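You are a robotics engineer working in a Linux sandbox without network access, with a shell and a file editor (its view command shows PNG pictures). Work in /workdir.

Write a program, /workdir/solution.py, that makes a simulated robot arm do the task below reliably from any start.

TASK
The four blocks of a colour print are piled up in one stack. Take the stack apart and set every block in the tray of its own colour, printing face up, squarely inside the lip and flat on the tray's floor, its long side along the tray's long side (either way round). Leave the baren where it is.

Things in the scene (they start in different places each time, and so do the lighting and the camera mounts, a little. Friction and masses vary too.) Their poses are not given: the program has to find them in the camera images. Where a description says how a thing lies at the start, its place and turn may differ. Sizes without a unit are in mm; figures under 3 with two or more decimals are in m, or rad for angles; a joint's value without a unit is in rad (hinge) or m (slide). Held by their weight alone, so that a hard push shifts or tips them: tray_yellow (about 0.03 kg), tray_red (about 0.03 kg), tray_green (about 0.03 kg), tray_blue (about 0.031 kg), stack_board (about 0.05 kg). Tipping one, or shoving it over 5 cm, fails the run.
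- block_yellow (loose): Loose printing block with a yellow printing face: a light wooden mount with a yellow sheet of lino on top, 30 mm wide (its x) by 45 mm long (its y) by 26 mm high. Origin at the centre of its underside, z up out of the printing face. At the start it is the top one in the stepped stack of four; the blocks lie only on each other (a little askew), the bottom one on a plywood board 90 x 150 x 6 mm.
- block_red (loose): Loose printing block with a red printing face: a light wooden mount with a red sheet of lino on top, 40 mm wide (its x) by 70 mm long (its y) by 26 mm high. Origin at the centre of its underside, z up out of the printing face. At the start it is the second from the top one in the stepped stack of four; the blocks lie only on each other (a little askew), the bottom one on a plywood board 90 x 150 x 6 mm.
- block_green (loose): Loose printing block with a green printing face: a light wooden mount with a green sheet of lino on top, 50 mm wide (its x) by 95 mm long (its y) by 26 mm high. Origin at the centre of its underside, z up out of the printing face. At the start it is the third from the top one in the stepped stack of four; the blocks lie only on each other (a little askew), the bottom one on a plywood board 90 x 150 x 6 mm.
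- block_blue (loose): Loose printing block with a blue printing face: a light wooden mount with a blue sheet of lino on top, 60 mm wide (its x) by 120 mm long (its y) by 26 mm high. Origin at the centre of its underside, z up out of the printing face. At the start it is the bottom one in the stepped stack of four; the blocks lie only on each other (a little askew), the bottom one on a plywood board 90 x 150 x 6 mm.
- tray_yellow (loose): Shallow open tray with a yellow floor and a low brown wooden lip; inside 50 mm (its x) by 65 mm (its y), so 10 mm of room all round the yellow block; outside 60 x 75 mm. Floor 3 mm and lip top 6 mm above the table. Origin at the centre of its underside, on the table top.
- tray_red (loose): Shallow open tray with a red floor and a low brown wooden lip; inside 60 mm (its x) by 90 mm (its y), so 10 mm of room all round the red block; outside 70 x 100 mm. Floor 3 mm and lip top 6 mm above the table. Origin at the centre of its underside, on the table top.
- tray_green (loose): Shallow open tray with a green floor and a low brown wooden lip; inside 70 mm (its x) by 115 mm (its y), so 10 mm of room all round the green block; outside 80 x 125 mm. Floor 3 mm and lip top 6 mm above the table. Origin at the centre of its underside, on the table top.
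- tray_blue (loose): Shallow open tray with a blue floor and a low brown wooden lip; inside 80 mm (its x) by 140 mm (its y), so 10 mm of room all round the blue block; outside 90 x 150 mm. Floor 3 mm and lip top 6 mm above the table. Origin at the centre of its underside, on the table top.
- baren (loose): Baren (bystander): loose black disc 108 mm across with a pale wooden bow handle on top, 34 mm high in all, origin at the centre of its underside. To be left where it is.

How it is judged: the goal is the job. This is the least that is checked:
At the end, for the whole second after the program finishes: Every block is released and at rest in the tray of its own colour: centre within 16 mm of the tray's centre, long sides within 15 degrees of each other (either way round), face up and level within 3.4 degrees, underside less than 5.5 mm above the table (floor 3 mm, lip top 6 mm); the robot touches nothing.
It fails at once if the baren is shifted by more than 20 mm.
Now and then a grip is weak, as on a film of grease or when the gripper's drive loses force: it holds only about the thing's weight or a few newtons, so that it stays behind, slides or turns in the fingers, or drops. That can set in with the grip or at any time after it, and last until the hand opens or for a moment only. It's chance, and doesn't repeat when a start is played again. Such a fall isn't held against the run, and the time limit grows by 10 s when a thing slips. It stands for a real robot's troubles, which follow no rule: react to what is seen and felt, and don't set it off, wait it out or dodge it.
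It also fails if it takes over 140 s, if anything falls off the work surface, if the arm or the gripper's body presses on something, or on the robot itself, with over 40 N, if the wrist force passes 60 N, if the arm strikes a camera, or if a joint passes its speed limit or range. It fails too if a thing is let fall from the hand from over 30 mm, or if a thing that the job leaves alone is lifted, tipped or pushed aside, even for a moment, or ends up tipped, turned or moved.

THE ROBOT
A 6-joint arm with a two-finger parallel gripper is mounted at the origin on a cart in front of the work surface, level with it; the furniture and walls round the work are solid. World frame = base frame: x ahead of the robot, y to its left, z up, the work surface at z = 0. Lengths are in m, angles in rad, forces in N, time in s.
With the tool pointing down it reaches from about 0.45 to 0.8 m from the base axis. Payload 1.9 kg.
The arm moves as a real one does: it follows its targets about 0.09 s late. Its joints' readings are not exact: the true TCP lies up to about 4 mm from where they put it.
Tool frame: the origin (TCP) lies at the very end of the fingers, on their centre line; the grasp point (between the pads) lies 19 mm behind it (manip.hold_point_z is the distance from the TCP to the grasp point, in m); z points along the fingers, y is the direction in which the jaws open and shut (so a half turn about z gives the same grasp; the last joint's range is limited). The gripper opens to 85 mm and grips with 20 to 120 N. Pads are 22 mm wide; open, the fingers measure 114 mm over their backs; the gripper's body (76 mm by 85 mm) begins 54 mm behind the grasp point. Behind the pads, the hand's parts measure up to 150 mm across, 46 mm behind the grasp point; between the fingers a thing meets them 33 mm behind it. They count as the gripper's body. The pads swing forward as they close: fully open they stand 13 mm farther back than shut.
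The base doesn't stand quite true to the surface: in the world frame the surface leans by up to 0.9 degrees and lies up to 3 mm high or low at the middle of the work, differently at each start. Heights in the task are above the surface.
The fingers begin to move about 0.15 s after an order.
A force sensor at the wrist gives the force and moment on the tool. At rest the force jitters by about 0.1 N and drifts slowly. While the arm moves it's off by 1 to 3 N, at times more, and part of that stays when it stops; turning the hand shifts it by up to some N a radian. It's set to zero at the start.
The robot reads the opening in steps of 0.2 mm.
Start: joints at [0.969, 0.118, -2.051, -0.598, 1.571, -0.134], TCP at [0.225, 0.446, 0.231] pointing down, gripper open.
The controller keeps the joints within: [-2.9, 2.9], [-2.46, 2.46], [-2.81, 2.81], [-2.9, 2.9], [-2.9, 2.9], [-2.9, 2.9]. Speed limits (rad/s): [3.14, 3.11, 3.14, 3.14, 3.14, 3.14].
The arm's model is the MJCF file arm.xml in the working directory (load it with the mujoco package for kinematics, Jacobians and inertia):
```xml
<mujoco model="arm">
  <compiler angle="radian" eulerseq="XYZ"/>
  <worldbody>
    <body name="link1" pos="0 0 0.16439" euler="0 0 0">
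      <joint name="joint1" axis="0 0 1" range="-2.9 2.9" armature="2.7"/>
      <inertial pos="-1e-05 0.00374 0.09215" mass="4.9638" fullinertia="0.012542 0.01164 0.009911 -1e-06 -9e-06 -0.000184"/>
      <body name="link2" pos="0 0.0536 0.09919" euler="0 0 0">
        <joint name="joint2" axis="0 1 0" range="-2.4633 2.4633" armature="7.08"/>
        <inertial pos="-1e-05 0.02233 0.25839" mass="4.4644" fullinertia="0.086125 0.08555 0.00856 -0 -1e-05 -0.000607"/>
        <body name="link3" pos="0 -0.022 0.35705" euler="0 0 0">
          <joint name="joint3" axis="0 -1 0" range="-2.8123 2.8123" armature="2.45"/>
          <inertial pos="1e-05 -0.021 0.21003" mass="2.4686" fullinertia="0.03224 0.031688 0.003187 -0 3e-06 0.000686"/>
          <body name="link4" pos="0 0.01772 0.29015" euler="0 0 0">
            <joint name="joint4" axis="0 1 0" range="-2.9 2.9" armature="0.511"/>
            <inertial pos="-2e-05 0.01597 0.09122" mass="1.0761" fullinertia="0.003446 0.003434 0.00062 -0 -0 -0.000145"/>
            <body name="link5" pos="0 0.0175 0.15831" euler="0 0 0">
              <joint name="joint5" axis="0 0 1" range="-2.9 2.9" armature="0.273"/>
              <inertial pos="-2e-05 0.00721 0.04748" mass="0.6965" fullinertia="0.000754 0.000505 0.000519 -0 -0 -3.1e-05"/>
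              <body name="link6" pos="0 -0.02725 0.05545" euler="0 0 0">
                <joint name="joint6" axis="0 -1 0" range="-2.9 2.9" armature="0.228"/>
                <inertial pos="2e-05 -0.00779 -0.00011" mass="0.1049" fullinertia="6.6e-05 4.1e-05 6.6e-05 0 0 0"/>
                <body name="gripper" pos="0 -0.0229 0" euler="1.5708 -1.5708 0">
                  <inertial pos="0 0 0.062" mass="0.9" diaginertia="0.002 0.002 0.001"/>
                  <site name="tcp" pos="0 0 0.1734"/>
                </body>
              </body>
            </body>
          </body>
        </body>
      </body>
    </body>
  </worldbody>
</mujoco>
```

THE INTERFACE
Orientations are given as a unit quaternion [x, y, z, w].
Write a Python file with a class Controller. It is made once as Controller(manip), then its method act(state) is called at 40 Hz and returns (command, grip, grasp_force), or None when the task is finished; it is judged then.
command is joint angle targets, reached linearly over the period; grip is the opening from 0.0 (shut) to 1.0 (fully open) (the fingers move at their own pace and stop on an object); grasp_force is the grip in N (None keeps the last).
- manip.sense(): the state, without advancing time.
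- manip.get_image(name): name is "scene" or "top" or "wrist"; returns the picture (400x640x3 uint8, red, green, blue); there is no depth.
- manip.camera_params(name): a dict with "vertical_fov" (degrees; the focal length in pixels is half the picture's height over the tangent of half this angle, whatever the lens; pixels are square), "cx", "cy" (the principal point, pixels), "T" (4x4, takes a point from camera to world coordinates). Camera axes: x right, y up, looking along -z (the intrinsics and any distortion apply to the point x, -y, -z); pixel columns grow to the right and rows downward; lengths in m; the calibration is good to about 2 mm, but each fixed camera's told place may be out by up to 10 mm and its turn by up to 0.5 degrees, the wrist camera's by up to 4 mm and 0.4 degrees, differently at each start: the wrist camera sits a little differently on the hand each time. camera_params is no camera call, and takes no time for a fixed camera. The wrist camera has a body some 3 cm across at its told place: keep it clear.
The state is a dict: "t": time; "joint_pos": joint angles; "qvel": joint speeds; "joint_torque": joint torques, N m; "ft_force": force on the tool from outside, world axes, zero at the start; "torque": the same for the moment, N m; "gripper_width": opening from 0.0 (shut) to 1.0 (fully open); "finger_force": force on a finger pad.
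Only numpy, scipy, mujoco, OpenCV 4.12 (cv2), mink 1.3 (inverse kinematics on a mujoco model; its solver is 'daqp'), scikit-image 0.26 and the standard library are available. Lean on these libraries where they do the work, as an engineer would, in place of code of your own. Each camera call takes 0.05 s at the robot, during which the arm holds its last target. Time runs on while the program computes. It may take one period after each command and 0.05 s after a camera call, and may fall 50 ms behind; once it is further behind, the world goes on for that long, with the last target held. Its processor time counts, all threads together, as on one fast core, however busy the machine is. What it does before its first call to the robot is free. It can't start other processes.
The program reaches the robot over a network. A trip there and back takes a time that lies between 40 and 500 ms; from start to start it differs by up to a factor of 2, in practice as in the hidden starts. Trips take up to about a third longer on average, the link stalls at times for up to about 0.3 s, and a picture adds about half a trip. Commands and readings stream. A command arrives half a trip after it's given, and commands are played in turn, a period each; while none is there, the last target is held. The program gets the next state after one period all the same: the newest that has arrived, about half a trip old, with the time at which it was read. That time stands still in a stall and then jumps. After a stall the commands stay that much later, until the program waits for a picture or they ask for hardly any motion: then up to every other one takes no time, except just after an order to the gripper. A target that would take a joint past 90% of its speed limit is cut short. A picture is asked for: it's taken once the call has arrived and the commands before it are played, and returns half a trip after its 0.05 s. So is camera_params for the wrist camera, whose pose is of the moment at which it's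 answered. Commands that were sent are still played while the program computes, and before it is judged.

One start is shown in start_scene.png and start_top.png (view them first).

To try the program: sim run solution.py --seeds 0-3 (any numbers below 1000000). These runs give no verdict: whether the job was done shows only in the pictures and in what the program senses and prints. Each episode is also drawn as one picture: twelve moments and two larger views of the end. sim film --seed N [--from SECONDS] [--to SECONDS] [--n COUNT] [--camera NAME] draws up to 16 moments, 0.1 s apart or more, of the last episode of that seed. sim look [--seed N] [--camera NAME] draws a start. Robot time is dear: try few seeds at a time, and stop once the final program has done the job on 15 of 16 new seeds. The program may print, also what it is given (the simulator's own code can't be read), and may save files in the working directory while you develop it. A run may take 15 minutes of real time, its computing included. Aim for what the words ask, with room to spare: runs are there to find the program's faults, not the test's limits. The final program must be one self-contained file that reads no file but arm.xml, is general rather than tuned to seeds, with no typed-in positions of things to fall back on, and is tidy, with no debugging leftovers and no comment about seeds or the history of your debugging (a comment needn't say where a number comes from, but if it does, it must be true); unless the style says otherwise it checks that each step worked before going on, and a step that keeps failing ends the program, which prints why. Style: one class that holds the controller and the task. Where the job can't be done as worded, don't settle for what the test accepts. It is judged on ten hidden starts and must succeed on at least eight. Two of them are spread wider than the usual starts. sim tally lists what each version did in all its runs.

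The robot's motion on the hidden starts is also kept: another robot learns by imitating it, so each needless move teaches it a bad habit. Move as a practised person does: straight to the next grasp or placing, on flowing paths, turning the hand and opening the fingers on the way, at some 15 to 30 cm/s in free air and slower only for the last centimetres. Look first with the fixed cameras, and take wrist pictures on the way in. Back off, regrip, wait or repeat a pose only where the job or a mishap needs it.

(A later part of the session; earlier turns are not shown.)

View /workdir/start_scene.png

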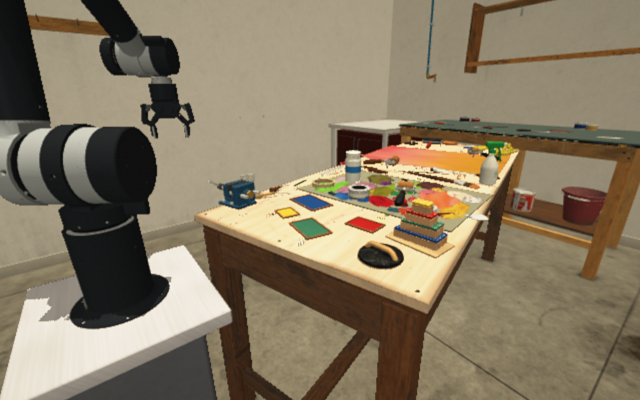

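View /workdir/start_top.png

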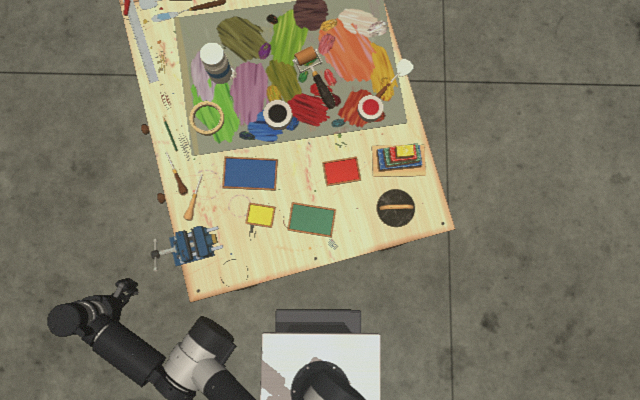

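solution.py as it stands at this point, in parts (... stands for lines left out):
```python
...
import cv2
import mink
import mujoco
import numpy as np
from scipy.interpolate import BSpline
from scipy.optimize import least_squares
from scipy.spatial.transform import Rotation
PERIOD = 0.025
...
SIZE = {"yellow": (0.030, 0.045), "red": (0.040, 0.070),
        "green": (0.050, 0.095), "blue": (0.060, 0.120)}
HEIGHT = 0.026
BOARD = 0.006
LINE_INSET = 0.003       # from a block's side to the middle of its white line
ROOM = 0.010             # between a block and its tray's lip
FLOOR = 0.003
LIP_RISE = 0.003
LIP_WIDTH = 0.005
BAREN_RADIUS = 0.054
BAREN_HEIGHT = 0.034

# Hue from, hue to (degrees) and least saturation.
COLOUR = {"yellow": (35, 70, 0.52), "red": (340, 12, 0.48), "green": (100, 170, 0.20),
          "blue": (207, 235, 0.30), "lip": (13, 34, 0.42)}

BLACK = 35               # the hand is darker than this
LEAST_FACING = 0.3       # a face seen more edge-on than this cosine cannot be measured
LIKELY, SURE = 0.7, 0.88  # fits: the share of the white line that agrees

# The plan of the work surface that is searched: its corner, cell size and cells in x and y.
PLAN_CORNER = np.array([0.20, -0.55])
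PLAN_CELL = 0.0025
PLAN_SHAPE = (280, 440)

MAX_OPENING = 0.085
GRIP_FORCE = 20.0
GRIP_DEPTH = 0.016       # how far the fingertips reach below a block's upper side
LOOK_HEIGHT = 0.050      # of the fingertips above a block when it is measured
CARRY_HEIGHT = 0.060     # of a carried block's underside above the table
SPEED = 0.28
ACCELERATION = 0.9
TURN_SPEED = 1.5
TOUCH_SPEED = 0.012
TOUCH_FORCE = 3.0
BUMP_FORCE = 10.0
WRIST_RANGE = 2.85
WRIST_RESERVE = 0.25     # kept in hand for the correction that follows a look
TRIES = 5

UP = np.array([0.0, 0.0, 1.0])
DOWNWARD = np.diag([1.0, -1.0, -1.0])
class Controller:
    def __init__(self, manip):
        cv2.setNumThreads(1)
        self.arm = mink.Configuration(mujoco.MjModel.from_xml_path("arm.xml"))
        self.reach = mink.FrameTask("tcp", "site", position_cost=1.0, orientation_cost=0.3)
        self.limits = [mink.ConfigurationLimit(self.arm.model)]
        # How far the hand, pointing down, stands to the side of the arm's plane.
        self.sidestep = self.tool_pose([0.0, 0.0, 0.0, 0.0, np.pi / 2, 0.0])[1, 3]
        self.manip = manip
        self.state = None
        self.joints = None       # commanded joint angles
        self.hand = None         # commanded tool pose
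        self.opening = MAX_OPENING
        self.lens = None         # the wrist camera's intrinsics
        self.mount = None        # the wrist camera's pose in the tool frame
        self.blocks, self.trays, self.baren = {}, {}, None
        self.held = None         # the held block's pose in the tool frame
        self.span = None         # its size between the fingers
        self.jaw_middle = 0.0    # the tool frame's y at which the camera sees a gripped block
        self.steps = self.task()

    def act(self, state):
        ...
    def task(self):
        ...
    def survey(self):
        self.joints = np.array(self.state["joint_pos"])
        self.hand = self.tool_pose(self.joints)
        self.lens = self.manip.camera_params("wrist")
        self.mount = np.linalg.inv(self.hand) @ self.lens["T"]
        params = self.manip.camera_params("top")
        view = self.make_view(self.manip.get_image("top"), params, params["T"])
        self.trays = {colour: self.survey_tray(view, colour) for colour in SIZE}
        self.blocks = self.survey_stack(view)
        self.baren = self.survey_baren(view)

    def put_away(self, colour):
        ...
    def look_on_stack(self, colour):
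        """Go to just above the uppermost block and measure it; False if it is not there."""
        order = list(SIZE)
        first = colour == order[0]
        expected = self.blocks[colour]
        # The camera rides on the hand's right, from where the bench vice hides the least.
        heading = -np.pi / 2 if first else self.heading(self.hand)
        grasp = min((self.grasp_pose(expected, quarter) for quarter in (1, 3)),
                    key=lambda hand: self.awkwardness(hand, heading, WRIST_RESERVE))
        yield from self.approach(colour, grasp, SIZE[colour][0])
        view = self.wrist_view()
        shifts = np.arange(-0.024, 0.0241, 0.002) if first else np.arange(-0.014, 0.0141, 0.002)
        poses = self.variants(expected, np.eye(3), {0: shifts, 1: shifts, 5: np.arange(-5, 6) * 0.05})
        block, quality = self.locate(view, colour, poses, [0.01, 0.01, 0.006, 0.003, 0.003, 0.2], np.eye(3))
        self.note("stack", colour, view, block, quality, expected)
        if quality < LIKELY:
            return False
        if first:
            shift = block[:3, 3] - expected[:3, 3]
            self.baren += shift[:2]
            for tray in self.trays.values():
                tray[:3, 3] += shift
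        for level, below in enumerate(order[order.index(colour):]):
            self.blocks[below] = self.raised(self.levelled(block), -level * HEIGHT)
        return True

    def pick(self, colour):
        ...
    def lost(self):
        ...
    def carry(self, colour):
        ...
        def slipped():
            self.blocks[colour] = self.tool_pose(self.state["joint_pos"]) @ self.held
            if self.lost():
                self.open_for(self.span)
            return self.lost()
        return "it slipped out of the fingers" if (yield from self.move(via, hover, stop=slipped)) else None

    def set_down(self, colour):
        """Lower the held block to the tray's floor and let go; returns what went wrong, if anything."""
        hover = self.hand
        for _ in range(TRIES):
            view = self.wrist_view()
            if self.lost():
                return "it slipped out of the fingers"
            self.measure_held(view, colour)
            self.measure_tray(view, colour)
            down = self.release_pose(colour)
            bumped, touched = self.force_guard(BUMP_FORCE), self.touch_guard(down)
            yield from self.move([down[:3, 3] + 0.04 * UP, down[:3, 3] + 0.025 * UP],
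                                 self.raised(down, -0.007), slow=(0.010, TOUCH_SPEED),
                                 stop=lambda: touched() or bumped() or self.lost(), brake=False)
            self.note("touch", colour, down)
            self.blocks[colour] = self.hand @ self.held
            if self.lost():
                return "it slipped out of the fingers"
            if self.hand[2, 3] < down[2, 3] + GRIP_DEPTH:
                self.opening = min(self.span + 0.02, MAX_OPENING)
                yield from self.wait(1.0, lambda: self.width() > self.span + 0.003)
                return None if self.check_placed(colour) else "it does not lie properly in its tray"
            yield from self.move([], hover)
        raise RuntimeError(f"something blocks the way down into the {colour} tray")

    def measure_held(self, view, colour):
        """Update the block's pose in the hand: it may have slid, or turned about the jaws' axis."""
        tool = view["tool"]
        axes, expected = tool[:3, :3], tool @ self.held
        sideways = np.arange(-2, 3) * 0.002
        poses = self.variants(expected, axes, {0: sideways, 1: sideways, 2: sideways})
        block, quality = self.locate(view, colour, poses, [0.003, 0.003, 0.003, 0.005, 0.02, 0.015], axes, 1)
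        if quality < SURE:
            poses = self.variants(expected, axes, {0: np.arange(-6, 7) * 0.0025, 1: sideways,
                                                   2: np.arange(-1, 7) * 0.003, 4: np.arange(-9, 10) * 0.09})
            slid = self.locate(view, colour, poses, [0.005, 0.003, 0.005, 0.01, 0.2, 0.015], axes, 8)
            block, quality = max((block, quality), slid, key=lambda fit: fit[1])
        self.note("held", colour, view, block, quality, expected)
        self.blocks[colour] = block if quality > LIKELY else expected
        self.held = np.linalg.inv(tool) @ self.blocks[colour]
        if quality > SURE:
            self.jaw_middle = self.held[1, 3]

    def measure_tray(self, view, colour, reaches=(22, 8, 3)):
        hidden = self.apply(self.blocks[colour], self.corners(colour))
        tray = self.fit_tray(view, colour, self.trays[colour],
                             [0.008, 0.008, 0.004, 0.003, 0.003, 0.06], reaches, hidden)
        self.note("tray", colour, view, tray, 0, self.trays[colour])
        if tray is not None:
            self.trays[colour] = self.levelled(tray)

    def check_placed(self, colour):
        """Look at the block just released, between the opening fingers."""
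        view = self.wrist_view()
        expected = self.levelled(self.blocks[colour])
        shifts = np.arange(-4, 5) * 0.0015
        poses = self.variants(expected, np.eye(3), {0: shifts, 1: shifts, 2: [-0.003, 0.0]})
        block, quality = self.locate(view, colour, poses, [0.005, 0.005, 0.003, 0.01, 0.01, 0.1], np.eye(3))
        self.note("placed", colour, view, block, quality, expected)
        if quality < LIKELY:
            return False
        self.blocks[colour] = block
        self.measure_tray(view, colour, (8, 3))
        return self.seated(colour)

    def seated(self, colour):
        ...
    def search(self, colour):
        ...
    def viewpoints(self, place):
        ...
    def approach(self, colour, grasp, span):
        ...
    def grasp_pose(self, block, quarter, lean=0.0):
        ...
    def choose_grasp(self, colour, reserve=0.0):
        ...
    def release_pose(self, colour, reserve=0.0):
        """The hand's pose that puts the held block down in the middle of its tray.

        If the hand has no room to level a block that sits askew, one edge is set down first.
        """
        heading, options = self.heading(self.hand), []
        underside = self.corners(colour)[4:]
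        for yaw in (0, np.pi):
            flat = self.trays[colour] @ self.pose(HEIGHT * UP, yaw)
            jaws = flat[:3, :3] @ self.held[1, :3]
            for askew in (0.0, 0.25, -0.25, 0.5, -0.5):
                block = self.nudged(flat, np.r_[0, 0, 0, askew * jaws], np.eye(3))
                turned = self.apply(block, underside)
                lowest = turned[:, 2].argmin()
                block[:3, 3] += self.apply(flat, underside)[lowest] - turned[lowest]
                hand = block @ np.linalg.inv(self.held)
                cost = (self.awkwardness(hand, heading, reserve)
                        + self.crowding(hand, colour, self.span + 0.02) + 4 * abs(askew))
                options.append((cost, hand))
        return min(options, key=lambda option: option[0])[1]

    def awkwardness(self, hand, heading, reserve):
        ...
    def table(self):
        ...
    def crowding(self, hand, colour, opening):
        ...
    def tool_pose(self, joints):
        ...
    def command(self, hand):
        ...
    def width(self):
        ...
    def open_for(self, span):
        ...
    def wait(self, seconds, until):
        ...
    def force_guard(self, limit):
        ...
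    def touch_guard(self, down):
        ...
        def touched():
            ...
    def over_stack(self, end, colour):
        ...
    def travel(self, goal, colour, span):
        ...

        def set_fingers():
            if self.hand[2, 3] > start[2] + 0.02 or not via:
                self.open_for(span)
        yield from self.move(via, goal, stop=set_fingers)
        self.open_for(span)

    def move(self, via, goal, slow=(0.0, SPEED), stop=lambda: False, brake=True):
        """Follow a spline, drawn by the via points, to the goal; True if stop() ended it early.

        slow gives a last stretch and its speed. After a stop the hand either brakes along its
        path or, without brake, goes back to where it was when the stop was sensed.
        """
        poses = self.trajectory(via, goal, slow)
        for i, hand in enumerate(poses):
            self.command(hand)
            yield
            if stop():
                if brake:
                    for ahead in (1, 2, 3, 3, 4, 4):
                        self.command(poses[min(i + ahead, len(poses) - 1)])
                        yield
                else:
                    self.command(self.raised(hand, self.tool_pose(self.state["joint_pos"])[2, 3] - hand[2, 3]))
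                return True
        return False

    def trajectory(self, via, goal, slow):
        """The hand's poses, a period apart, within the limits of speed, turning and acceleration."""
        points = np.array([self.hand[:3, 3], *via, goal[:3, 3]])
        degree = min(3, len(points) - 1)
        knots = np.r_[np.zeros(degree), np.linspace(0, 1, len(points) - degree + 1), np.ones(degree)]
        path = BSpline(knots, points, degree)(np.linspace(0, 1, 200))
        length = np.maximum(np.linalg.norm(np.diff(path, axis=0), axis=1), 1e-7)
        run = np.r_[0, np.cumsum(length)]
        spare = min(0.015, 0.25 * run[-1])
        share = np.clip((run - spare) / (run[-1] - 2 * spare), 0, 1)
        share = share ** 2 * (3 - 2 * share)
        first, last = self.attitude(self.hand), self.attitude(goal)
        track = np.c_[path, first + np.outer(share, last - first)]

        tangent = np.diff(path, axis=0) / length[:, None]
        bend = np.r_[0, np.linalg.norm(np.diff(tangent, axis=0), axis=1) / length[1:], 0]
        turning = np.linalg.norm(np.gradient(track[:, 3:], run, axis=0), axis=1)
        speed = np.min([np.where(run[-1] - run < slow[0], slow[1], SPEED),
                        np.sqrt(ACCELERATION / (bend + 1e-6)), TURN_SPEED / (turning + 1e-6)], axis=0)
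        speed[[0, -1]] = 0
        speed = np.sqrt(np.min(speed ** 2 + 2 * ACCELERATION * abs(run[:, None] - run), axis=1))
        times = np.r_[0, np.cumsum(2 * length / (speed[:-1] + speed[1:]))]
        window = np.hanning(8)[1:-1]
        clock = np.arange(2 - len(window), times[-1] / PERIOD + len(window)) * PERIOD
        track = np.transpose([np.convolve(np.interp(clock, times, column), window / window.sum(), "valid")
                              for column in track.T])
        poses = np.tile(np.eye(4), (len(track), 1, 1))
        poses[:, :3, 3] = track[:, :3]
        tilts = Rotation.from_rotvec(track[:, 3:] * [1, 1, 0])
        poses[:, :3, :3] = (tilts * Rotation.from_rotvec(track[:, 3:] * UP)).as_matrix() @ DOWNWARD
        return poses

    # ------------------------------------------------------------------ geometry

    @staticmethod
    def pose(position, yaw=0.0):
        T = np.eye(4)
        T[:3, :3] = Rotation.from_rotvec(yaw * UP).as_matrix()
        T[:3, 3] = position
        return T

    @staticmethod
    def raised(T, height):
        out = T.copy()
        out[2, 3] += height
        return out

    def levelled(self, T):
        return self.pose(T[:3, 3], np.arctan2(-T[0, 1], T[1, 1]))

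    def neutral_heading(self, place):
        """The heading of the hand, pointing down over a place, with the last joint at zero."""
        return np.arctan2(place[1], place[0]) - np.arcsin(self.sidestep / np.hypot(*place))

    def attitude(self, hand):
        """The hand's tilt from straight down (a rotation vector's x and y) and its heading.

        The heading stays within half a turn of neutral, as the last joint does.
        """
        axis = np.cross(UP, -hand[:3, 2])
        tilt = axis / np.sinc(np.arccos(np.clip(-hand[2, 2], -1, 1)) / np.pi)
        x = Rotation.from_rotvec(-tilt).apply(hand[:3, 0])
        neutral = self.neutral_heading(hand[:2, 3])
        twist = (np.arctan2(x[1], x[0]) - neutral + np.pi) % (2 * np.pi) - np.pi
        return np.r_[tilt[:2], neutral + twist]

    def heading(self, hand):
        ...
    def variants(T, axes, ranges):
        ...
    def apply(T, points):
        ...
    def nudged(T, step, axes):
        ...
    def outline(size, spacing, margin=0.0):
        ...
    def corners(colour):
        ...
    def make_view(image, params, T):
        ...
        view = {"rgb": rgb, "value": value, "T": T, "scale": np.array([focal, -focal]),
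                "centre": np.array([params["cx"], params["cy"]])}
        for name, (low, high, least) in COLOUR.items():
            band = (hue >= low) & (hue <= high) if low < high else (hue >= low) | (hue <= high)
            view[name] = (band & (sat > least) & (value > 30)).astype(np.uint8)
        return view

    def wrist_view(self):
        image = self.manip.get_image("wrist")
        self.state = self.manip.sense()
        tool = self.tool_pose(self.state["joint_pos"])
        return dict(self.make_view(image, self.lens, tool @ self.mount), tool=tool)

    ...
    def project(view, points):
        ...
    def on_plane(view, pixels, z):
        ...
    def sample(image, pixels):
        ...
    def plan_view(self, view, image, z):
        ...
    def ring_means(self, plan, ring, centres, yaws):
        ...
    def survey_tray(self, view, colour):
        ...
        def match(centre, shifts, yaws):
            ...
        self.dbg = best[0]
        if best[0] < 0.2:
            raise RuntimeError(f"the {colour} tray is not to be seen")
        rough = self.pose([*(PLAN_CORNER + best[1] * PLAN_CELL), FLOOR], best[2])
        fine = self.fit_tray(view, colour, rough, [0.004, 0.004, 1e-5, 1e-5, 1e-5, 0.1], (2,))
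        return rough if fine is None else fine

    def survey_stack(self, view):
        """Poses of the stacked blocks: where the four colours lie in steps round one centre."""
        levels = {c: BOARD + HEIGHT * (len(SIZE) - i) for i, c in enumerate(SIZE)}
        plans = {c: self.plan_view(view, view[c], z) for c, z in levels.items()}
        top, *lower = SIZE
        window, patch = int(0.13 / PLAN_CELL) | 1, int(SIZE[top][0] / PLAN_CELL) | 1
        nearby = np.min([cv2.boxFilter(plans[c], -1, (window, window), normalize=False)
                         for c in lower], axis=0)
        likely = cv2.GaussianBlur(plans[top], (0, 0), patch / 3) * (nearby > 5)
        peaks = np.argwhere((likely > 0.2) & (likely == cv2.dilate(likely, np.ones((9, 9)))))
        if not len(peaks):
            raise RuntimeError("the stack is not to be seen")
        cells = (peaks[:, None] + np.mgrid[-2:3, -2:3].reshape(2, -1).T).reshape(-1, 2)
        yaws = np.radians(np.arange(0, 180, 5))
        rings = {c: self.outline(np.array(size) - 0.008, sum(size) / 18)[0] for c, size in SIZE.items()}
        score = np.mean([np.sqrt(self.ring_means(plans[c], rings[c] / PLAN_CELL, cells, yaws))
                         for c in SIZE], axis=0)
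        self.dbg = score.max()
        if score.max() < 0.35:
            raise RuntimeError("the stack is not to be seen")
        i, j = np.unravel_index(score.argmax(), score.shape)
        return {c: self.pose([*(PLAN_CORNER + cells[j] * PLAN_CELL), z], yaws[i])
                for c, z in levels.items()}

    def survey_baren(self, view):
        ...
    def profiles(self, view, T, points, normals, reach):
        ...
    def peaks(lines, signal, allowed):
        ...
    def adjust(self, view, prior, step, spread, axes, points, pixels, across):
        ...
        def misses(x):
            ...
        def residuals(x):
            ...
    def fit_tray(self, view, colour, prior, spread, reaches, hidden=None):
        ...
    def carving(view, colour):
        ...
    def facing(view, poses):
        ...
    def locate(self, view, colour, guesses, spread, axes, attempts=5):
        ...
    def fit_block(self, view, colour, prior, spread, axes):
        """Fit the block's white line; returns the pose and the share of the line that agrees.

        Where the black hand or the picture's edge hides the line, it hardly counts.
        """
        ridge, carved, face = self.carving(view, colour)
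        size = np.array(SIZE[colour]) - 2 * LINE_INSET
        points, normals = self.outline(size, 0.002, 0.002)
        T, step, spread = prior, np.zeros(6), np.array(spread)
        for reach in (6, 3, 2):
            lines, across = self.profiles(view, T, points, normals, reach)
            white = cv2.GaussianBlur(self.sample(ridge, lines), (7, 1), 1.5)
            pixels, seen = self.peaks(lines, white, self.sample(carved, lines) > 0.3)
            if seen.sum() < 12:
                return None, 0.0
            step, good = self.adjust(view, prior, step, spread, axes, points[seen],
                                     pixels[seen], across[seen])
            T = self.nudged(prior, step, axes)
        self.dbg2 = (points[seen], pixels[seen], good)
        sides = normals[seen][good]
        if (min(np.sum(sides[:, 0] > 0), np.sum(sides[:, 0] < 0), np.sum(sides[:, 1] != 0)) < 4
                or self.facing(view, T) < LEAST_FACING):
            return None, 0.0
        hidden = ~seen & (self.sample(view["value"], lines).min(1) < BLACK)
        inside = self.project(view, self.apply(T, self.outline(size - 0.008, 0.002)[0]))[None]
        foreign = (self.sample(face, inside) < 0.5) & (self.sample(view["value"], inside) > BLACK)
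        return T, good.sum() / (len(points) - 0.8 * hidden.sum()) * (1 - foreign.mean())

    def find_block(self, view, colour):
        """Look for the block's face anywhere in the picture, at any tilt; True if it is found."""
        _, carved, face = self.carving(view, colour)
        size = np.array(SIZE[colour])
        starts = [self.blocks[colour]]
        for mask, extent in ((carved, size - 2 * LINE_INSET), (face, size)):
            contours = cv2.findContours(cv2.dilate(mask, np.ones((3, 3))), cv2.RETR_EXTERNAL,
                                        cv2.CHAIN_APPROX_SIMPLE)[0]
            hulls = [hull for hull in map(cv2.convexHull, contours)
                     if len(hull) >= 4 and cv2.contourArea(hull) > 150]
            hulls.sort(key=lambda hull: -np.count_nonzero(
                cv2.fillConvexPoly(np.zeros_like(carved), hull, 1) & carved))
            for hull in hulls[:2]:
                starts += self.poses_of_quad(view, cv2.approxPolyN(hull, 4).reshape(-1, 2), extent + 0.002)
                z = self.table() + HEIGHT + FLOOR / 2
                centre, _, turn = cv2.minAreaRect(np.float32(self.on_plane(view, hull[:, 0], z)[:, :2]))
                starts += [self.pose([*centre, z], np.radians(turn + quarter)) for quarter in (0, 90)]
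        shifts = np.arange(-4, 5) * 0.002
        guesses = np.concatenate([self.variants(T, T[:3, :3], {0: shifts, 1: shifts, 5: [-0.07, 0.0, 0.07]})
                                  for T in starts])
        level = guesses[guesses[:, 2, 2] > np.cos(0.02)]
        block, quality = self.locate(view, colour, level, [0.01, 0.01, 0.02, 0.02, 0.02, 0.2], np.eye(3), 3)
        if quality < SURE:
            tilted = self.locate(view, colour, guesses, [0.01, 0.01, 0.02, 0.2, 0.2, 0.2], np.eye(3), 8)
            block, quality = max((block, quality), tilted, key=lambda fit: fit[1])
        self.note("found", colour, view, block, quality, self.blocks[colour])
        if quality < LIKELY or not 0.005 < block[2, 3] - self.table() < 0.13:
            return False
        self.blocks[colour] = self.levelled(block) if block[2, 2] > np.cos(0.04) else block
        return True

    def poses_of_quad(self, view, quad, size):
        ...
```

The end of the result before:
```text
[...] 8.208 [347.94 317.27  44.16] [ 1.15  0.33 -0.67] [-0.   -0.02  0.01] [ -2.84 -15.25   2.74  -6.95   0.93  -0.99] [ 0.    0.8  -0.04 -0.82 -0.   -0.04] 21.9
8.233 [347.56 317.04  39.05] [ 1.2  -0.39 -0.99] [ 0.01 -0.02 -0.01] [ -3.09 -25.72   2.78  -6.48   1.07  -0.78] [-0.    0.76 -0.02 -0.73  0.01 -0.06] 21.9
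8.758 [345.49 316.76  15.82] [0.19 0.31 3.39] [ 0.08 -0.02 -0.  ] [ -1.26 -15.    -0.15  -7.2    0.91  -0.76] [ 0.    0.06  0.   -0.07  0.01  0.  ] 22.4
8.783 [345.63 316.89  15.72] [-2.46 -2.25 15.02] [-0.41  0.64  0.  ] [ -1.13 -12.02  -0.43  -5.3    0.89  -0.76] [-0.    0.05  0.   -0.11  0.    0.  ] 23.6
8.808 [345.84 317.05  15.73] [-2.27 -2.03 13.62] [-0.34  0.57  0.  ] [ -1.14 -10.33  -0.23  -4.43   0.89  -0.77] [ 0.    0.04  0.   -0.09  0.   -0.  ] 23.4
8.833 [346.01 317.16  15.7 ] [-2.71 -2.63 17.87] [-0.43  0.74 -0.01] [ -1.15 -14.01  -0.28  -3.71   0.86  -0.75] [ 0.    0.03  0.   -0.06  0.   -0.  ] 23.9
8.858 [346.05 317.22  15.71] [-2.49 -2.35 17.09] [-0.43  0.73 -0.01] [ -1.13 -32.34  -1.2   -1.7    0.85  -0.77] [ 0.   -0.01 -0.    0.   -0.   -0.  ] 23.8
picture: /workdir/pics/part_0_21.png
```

```bash
cd /workdir; cat > t7.py <<'E'
import pickle,cv2,numpy as np
from solution import *
c=Controller(None)
P,L=pickle.load(open('d/probe2.pkl','rb')); out=[]
for k,box,sc in ((4,(110,340,110,400),3),(2,(60,290,330,620),3),(1,(160,220,210,287),11)):
    v=c.make_view(P[k][1],P[k][2],P[k][2]['T']); im=cv2.resize(P[k][1][...,::-1],None,fx=sc,fy=sc,interpolation=cv2.INTER_CUBIC)
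    for z,col in((0.004,(255,0,255)),(0.054,(0,255,255)),(0.09,(0,255,0))):
        cv2.circle(im,np.int32(c.project(v,np.array([.345,.341,z]))*sc),5,col,-1)
    out.append(cv2.resize(im[box[0]*sc:box[1]*sc,box[2]*sc:box[3]*sc],(870,690)))
out.append(cv2.resize(cv2.imread('pics/part_0_21.png'),(870,690)))
cv2.imwrite('m.png',np.vstack([np.hstack(out[:2]),np.hstack(out[2:])]))
E
python t7.py; python - <<'E'
import glob,cv2,pickle,numpy as np
from solution import *
P,L=pickle.load(open('/workdir/d/probe2.pkl','rb'))
for r in (4,5,6,7,10):
    N,L,lens=pickle.load(open(glob.glob(f'/workdir/d/r{r}_*')[0],'rb'))
    print(r,[(n[0],n[1],(n[6][:3,3]*1e3).round().tolist()) for n in N if n[0] in('placed','stack') and n[6] is not None and n[6][1,3]>.24])
E
```

View /workdir/m.png

```text
4 [('placed', 'yellow', [401.0, 279.0, 29.0])]
5 [('placed', 'blue', [342.0, 269.0, 30.0])]
6 [('placed', 'red', [480.0, 269.0, 32.0]), ('placed', 'blue', [348.0, 254.0, 31.0])]
7 [('stack', 'yellow', [354.0, 259.0, 116.0]), ('stack', 'red', [353.0, 259.0, 91.0]), ('stack', 'green', [352.0, 258.0, 64.0])]
10 [('stack', 'yellow', [348.0, 270.0, 115.0]), ('stack', 'red', [346.0, 273.0, 89.0]), ('stack', 'green', [343.0, 270.0, 63.0]), ('stack', 'blue', [342.0, 269.0, 37.0])]
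```

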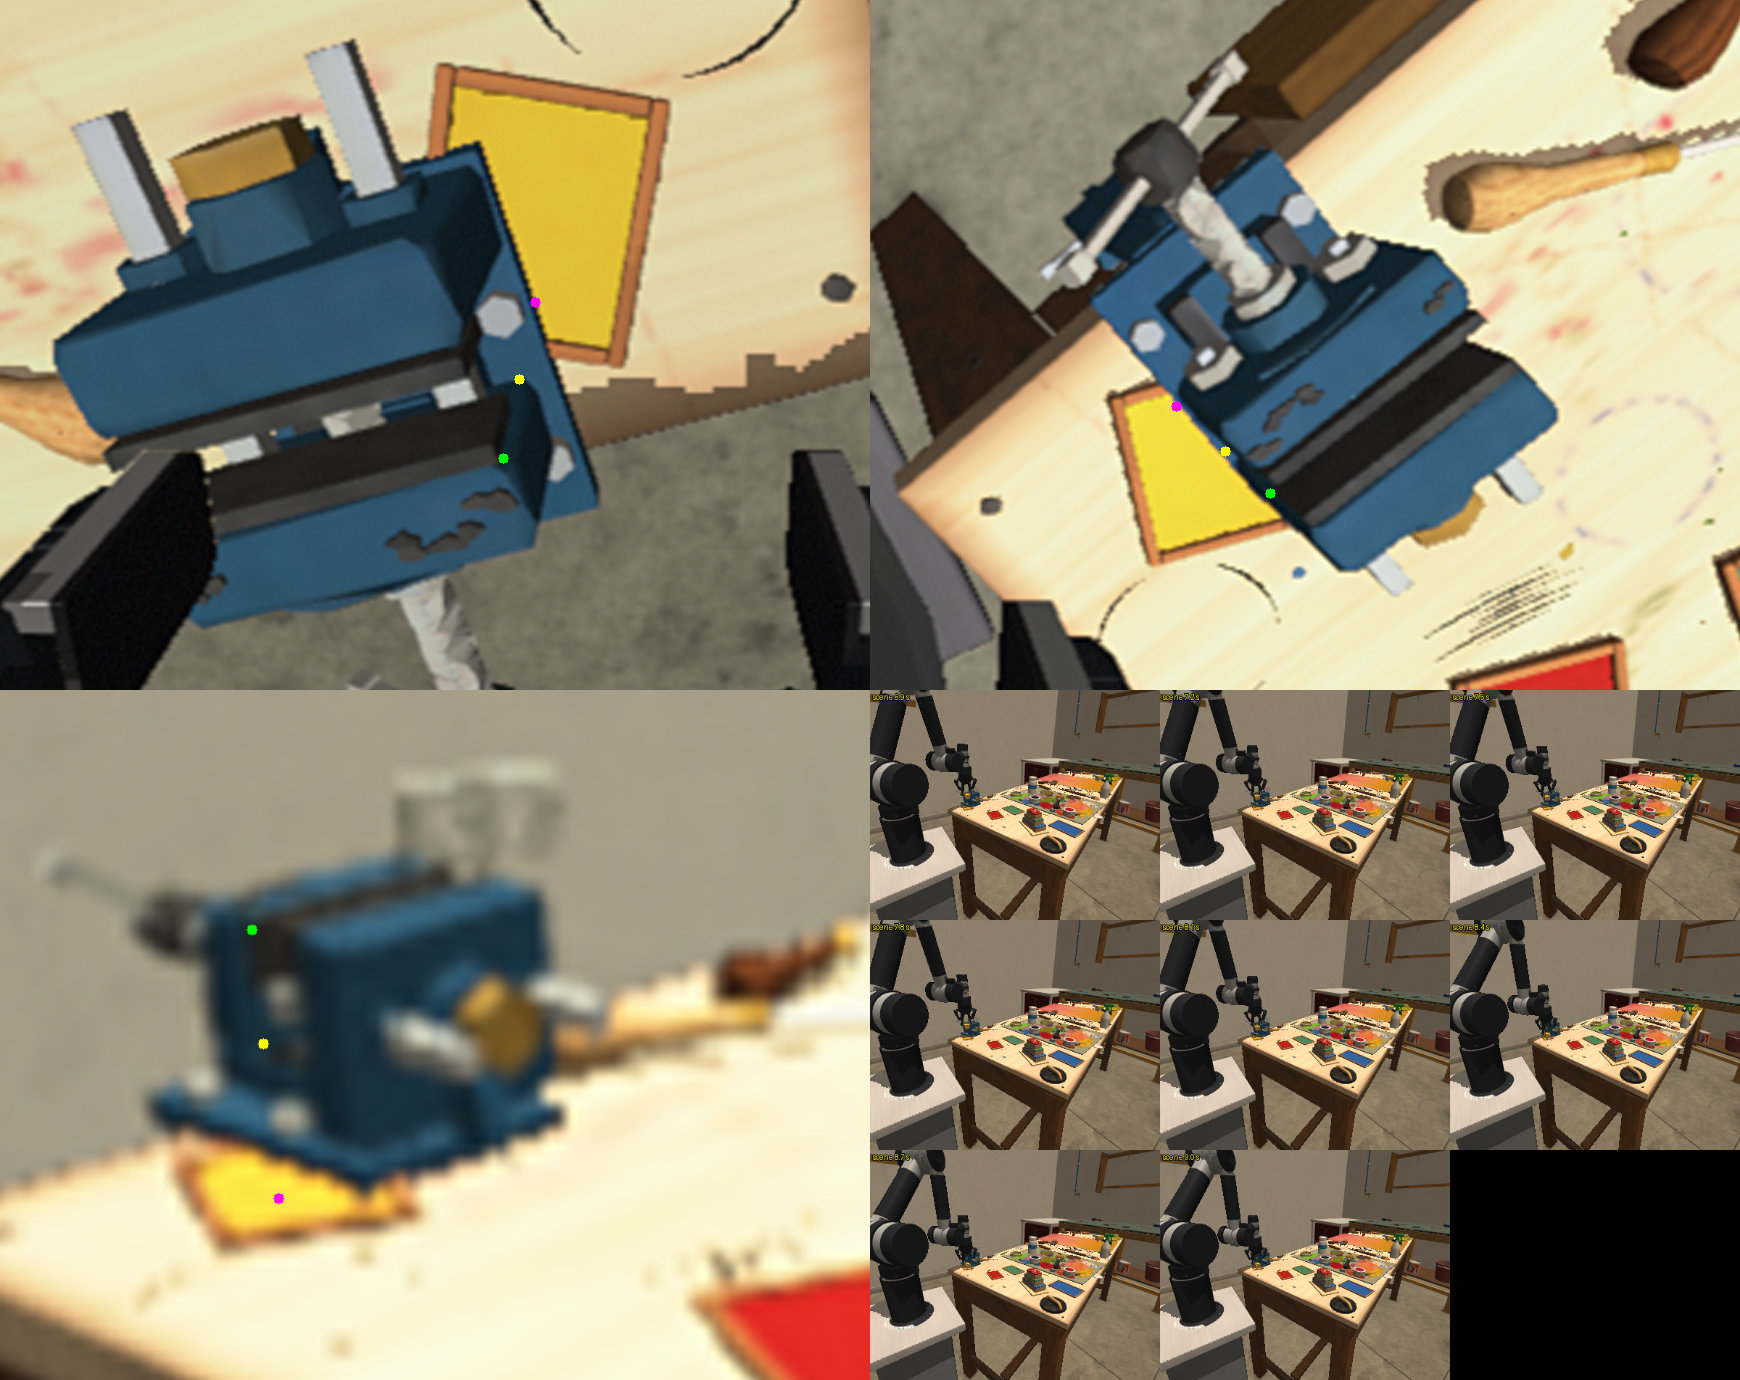

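```bash
cd /workdir; python - <<'E'
s=open('solution.py').read()
def cut(a,b,new):
    global s
    i=s.index(a); j=s.index(b,i) if b else len(s); s=s[:i]+new+s[j:]
def rep(a,b):
    global s
    assert a in s,a
    s=s.replace(a,b)
rep('''
BLACK = 35               # the hand is darker than this
''','''# In the hand's shadow, glare all but washes these two out.
SHADED = {"green": (82, 175, 0.09), "blue": (207, 275, 0.12)}
SHADE = (40, 120)        # the range of brightness in which that holds
''')
cut("    @staticmethod\n    def make_view","    def wrist_view",'''    @staticmethod
    def make_view(image, params, T, shadowed=False):
        """A picture with its camera's pose and intrinsics and a mask for each colour."""
        focal = image.shape[0] / 2 / np.tan(np.radians(params["vertical_fov"]) / 2)
        rgb = image.astype(np.float32)
        hue, sat, value = cv2.split(cv2.cvtColor(rgb, cv2.COLOR_RGB2HSV))

        def band(low, high, least):
            hues = (hue >= low) & (hue <= high) if low < high else (hue >= low) | (hue <= high)
            return hues & (sat > least)

        view = {"rgb": rgb, "value": value, "T": T, "scale": np.array([focal, -focal]),
                "centre": np.array([params["cx"], params["cy"]])}
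        for name in COLOUR:
            mask = band(*COLOUR[name]) & (value > 30)
            if shadowed and name in SHADED:
                mask |= band(*SHADED[name]) & (value > SHADE[0]) & (value < SHADE[1])
            view[name] = np.uint8(mask)
        return view

''')
rep("tool @ self.mount), tool=tool)","tool @ self.mount, shadowed=True), tool=tool)")
rep('''        """Fit the block's white line; returns the pose and the share of the line that agrees.

        Where the black hand or the picture's edge hides the line, it hardly counts.
        """
''','''        """Fit the block's white line; returns the pose and a quality between 0 and 1.

        Against the quality count stretches of the line that are missing on the face, carving
        just outside the line and, more lightly, stretches that something hides.
        """
''')
cut("        sides = normals[seen][good]","    def find_block",'''        sides = np.array([[np.sum(normals[seen][good, axis] == sign) >= 4 for sign in (-1, 1)]
                          for axis in (0, 1)])
        if not sides.any(1).all() or self.facing(view, T) < LEAST_FACING:
            return None, 0.0
        inside = self.project(view, self.apply(T, points - 0.003 * normals))
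        on_face = self.sample(face, inside[None])[0] > 0.5
        hidden = ~seen & ~on_face
        agreed = np.sum(good & on_face[seen]) / (len(points) - 0.75 * hidden.sum())
        around = points[:, None] + normals[:, None] * np.arange(0.003, 0.012, 0.0007)[:, None]
        stray = (self.sample(carved, self.project(view, self.apply(T, around))) > 0.5).any(1).mean()
        return T, agreed * (1 - stray / 2) * (1.0 if sides.sum() > 2 else 0.87)

''')
rep("LIKELY, SURE = 0.7, 0.88  # fits: the share of the white line that agrees","LIKELY = 0.62            # qualities of a block's fit\nSURE = 0.88")
rep('''            block, quality = max((block, quality), tilted, key=lambda fit: fit[1])
''','''            if tilted[1] > quality + 0.05:
                block, quality = tilted
''')
rep('''            block, quality = max((block, quality), slid, key=lambda fit: fit[1])
''','''            if slid[1] > quality + 0.05:
                block, quality = slid
''')
# placing
cut("    def set_down","    def measure_held",'''    def set_down(self, colour):
        """Lower the held block to the tray's floor and let go; returns what went wrong, if anything."""
        hover = self.hand
        for _ in range(TRIES):
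            view = self.wrist_view()
            if self.lost():
                return "it slipped out of the fingers"
            self.measure_held(view, colour)
            self.measure_tray(view, colour)
            down = self.release_pose(colour)
            rest = self.state["ft_force"]
            bumped, touched = self.force_guard(BUMP_FORCE), self.touch_guard(down)
            stopped = yield from self.move(
                [down[:3, 3] + 0.04 * UP, down[:3, 3] + 0.025 * UP], self.raised(down, -0.008),
                speed=WARY_SPEED if self.aim[colour].any() else SPEED, slow=(0.011, TOUCH_SPEED),
                stop=lambda: touched() or bumped() or self.lost(), brake=False)
            self.note("touch", colour, down)
            self.blocks[colour] = self.hand @ self.held
            if self.lost():
                return "it slipped out of the fingers"
            push = self.trays[colour][:3, :3].T @ np.subtract(self.state["ft_force"], rest)
            above = self.hand[2, 3] - down[2, 3]
            if above < 0.005 or (above < GRIP_DEPTH and push[2] > np.hypot(*push[:2])):
                self.opening = min(self.span + 0.02, MAX_OPENING)
                yield from self.wait(1.0, lambda: self.width() > self.span + 0.003)
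                placed = self.check_placed(colour, felt=stopped and above < 0.005)
                return None if placed else "it does not lie properly in its tray"
            print(f"{colour} block: it struck something on the way down")
            give_way = ROOM / 2 * push[:2] / max(np.linalg.norm(push[:2]), TOUCH_FORCE)
            self.aim[colour] = np.clip(self.aim[colour] + give_way, -0.6 * ROOM, 0.6 * ROOM)
            yield from self.move([], hover)
        raise RuntimeError(f"something blocks the way down into the {colour} tray")

''')
rep('''    def check_placed(self, colour):
        """Look at the block just released, between the opening fingers."""''','''    def check_placed(self, colour, felt):
        """Look at the block just released; if it is hidden, go by the floor having been felt."""''')
rep('''        if quality < LIKELY:
            return False
        self.blocks[colour] = block
        self.measure_tray(view, colour, (8, 3))''','''        if quality > LIKELY:
            self.blocks[colour] = block
        elif not self.find_block(view, colour):
            return felt
        self.measure_tray(view, colour, (8, 3))''')
rep("flat = self.trays[colour] @ self.pose(HEIGHT * UP, yaw)","flat = self.trays[colour] @ self.pose([*self.aim[colour], HEIGHT], yaw)")
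rep("down in the middle of its tray.","down in its tray.")
rep('''        self.held = None ''','''        self.aim = {}            # where in its tray each block goes; the middle if nothing is in the way
        self.held = None ''')
rep('''        self.blocks = self.survey_stack(view)
''','''        self.aim = {colour: self.clear_of_cover(view, colour) for colour in SIZE}
        self.blocks = self.survey_stack(view)
''')
rep('''    def survey_stack(''','''    def clear_of_cover(self, view, colour):
        """A small step in the tray's frame away from anything that overhangs its floor."""
        floor = np.mgrid[-1:1:15j, -1:1:15j].reshape(2, -1).T * SIZE[colour] / 2
        pixels = self.project(view, self.apply(self.trays[colour], np.c_[floor, np.zeros(len(floor))]))
        covered = self.sample(view[colour], pixels[None])[0] < 0.5
        if covered.mean() < 0.1:
            return np.zeros(2)
        towards = floor[covered].mean(0)
        return -0.3 * ROOM * towards / max(np.linalg.norm(towards), 1e-3)

    def survey_stack(''')
rep("def move(self, via, goal, slow=(0.0, SPEED),","def move(self, via, goal, speed=SPEED, slow=(0.0, SPEED),")
rep("self.trajectory(via, goal, slow)","self.trajectory(via, goal, speed, slow)")
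rep("def trajectory(self, via, goal, slow):","def trajectory(self, via, goal, cruise, slow):")
rep("slow[1], SPEED),","slow[1], cruise),")
rep("TOUCH_SPEED = 0.012","WARY_SPEED = 0.09        # down past something that stands close\nTOUCH_SPEED = 0.012")
open('solution.py','w').write(s)
E
sed -i 's/c.make_view(\([a-zA-Z]*\),lens,T)/c.make_view(\1,lens,T,True)/g' syn.py show.py
cat > replay.py <<'E'
import pickle,sys,glob,cv2,numpy as np,time
from solution import *
np.set_printoptions(precision=1,suppress=True,linewidth=200)
c=Controller(None); c.note=lambda *a: setattr(c,'q',a[4])
for r in sys.argv[1:]:
  N,L,lens=pickle.load(open(glob.glob(f'd/r{r}_*')[0],'rb')); o=[]
  for what,col,t,im,T,tool,P,E,dbg in N:
    v=c.make_view(im,lens,T,True); v['tool']=tool
    if what in('stack','placed'):
        sh=np.arange(-.024,.0241,.002) if what=='stack' else np.arange(-4,5)*.0015
        B,q=c.locate(v,col,c.variants(c.levelled(E),np.eye(3),{0:sh,1:sh,5:np.arange(-5,6)*.05 if what=='stack' else [0]}),[.01,.01,.004,.003,.003,.2],np.eye(3))
    elif what=='held': c.held=np.linalg.inv(tool)@E; c.measure_held(v,col); B,q=c.blocks[col],c.q
    elif what=='found': c.trays={'a':c.pose([0,0,.003])}; c.blocks[col]=c.pose([.5,0,.03]); c.find_block(v,col); B,q=c.blocks[col],c.q
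    elif what=='tray':
        if P is None: continue
        hid=[n[6] if n[6] is not None else n[7] for n in N if n[2]==t and n[0]!='tray'][0]
        B=c.fit_tray(v,col,E,[0.008,0.008,0.004,0.003,0.003,0.06],(22,8,3),c.apply(hid,c.corners(col))); q=0
    else: continue
    d=np.linalg.norm(B[:3,3]-(P if P is not None else E)[:3,3])*1e3 if B is not None else -1
    o.append(f"{what[0]}{col[0]}:"+(f"{q:.2f}" if what!='tray' else '')+(f"(d{d:.0f})" if abs(d)>.9 else ''))
  print(r,' '.join(o))
E
python replay.py 2 3 4 5 6 7 8 9 10; python syn.py | grep BAD
python - <<'E'
import pickle,glob,numpy as np
np.set_printoptions(precision=2,suppress=True,linewidth=200)
N,L,lens=pickle.load(open(glob.glob('/workdir/d/r7_*')[0],'rb'))
for s,h,o in L:
    if abs(s['qvel']).max()>2.1: print(s['t'],s['joint_pos'],s['qvel'])
E
```

```text
2 sy:0.98 hy:0.98 ty: py:0.83 ty: sr:0.96 hr:1.00 tr: pr:0.93 tr: sg:0.98 hg:0.94 tg: pg:0.94 tg: sb:0.97 hb:0.85 tb: pb:0.84 tb:
3 sy:0.95 hy:0.99(d4) ty:(d2) py:0.00(d-1) fy:0.97(d30) fy:0.00(d148) fy:0.00(d149) fy:0.00(d149) fy:0.61(d136) fy:0.00(d149) fy:0.28(d149)
4 sy:0.97 hy:0.98 ty: py:0.67 ty: sr:0.95 hr:0.96 tr: pr:0.86 tr: sg:0.97 hg:0.93 tg:(d2) pg:0.92 tg: sb:0.96 hb:0.83 tb: pb:0.84 tb:
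5 sy:0.94 hy:0.99 ty: py:0.81 ty: sr:0.97 hr:0.95 tr: pr:0.92 tr: sg:0.97 hg:0.81 tg:(d3) pg:0.78 tg: sb:0.97 hb:0.86 tb: pb:0.76 tb:
6 sy:0.97 hy:1.00 ty: py:0.91 ty: sr:0.97 fr:1.00 fr:0.97 hr:0.98 tr: pr:0.90 tr: sg:0.98 hg:0.94 tg: pg:0.91 tg: sb:0.98 hb:0.84 tb: pb:0.79 tb:
7 sy:0.95 hy:0.91 ty: py:0.98 ty: sr:0.97 hr:0.93 tr: pr:1.00 tr: sg:0.90 fg:0.89 fg:0.87 fg:0.87 fg:0.89 fg:0.69(d14) fg:0.64(d4) fg:0.55(d253) fg:0.82(d5) tg: fg:0.88
8 sy:0.95 hy:0.96 ty: py:0.87 ty: sr:0.99 hr:0.91 tr: pr:0.80 tr: sg:0.97 hg:0.97 tg: pg:0.93 tg: sb:0.95 hb:0.85 tb: pb:0.79 tb:
9 sy:0.96 hy:0.98 ty: hy:0.98 ty: py:0.74(d1) fy:0.75(d8) ty: sr:0.98 hr:0.94 tr: pr:0.86 tr: sg:0.98 hg:0.93 tg: pg:0.93 tg: sb:0.96 hb:0.88 tb: pb:0.84 tb:
10 sy:0.95 hy:0.92 ty: py:0.83 ty: sr:0.98 hr:0.98 tr: pr:0.97 tr: sg:0.93 hg:0.96 tg: pg:0.98 tg: sb:0.91 hb:0.95 tb: pb:0.91 tb:
   BAD held yellow 0.93 [2.7 3.2] [11.8  9.1] 0.91
   BAD free yellow True 0.92 [79.6 56.2] 0.84 0.13
   BAD free yellow True 0.94 [1.  6.8] 0.94 0.04
   BAD free yellow True 0.93 [114.1  57.8] 0.87 0.14
   BAD free yellow True 0.99 [ 1.1 25. ] 0.98 0.05
   BAD free yellow True 0.91 [ 2.6 13. ] 0.98 0.05
   BAD free red True 1.0 [0.9 9.8] 1.0 0.05
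   BAD free yellow True 0.98 [ 1.4 17. ] 0.98 0.04
   BAD free yellow True 0.98 [ 2.1 10.2] 0.99 0.04
   BAD free red True 0.99 [ 0.7 10.3] 1.0 0.04
   BAD free yellow True 0.9 [ 3.7 20.6] 0.78 0.06
16.7333 [ 0.42  0.16 -2.42 -1.09  1.64  2.4 ] [-0.78  0.29 -1.15 -2.17  1.04 -1.21]
16.7583 [ 0.4   0.17 -2.45 -1.14  1.67  2.37] [-0.83  0.39 -1.19 -2.28  1.13 -1.22]
16.7833 [ 0.38  0.18 -2.48 -1.2   1.7   2.34] [-0.86  0.5  -1.19 -2.33  1.19 -1.22]
16.8083 [ 0.36  0.19 -2.51 -1.26  1.73  2.31] [-0.88  0.62 -1.15 -2.36  1.22 -1.22]
16.8333 [ 0.34  0.21 -2.54 -1.32  1.76  2.28] [-0.89  0.73 -1.11 -2.37  1.26 -1.23]
16.8583 [ 0.31  0.23 -2.57 -1.38  1.79  2.25] [-0.9   0.85 -1.06 -2.38  1.29 -1.24]
16.8833 [ 0.29  0.25 -2.59 -1.44  1.83  2.22] [-0.92  0.97 -1.01 -2.39  1.33 -1.25]
16.9083 [ 0.27  0.28 -2.62 -1.5   1.86  2.19] [-0.94  1.1  -0.97 -2.4   1.36 -1.26]
16.9333 [ 0.25  0.31 -2.64 -1.56  1.89  2.16] [-0.96  1.23 -0.93 -2.4   1.39 -1.28]
16.9583 [ 0.22  0.34 -2.66 -1.62  1.93  2.12] [-0.98  1.35 -0.88 -2.4   1.4  -1.29]
16.9833 [ 0.2   0.38 -2.68 -1.68  1.96  2.09] [-0.99  1.44 -0.83 -2.39  1.37 -1.29]
17.0083 [ 0.17  0.41 -2.7  -1.74  2.    2.06] [-0.97  1.46 -0.76 -2.36  1.26 -1.25]
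17.0333 [ 0.15  0.45 -2.72 -1.79  2.03  2.03] [-0.9   1.37 -0.64 -2.16  1.07 -1.13]
17.9833 [ 0.17  0.52 -2.73 -1.84  1.96  2.09] [ 0.88 -1.17  0.63  2.12 -1.35  1.19]
18.0167 [ 0.2   0.48 -2.7  -1.77  1.91  2.13] [ 0.88 -1.25  0.71  2.21 -1.34  1.19]
18.0417 [ 0.22  0.45 -2.68 -1.71  1.88  2.16] [ 0.87 -1.23  0.75  2.22 -1.32  1.19]
18.0667 [ 0.25  0.42 -2.67 -1.66  1.85  2.19] [ 0.86 -1.15  0.78  2.23 -1.31  1.2 ]
18.0917 [ 0.27  0.39 -2.65 -1.6   1.81  2.22] [ 0.84 -1.05  0.81  2.23 -1.29  1.21]
18.1167 [ 0.29  0.37 -2.63 -1.55  1.78  2.25] [ 0.83 -0.93  0.83  2.22 -1.28  1.22]
18.1417 [ 0.31  0.34 -2.6  -1.49  1.75  2.28] [ 0.81 -0.81  0.86  2.21 -1.26  1.23]
18.1667 [ 0.33  0.33 -2.58 -1.43  1.72  2.31] [ 0.8  -0.69  0.88  2.19 -1.23  1.23]
18.1917 [ 0.35  0.31 -2.56 -1.38  1.69  2.34] [ 0.79 -0.57  0.9   2.14 -1.19  1.24]
25.5917 [ 0.91  0.26 -2.6  -1.44  1.07 -1.92] [-0.23 -1.65  0.44  2.12  0.5  -0.22]
25.625 [ 0.9   0.2  -2.58 -1.37  1.09 -1.93] [-0.3  -1.71  0.54  2.26  0.61 -0.26]
25.65 [ 0.89  0.16 -2.57 -1.31  1.11 -1.93] [-0.36 -1.7   0.62  2.33  0.69 -0.28]
25.675 [ 0.88  0.12 -2.55 -1.25  1.13 -1.94] [-0.4  -1.66  0.69  2.36  0.76 -0.32]
25.7 [ 0.87  0.08 -2.53 -1.19  1.15 -1.95] [-0.44 -1.6   0.76  2.37  0.82 -0.35]
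25.725 [ 0.86  0.04 -2.51 -1.13  1.17 -1.96] [-0.48 -1.51  0.83  2.38  0.88 -0.39]
25.75 [ 0.85  0.   -2.49 -1.07  1.19 -1.97] [-0.51 -1.41  0.89  2.39  0.92 -0.41]
25.775 [ 0.83 -0.03 -2.47 -1.01  1.21 -1.98] [-0.55 -1.29  0.95  2.39  0.95 -0.44]
25.7917 [ 0.82 -0.05 -2.45 -0.97  1.23 -1.99] [-0.56 -1.21  0.98  2.39  0.97 -0.45]
25.8167 [ 0.81 -0.08 -2.43 -0.91  1.26 -2.  ] [-0.59 -1.09  1.03  2.37  0.99 -0.48]
25.85 [ 0.79 -0.12 -2.39 -0.84  1.29 -2.01] [-0.63 -0.93  1.09  2.29  1.01 -0.52]
25.875 [ 0.77 -0.14 -2.36 -0.78  1.31 -2.03] [-0.65 -0.81  1.12  2.22  1.   -0.55]
25.9 [ 0.76 -0.16 -2.33 -0.73  1.34 -2.04] [-0.68 -0.69  1.15  2.15  0.99 -0.58]
```

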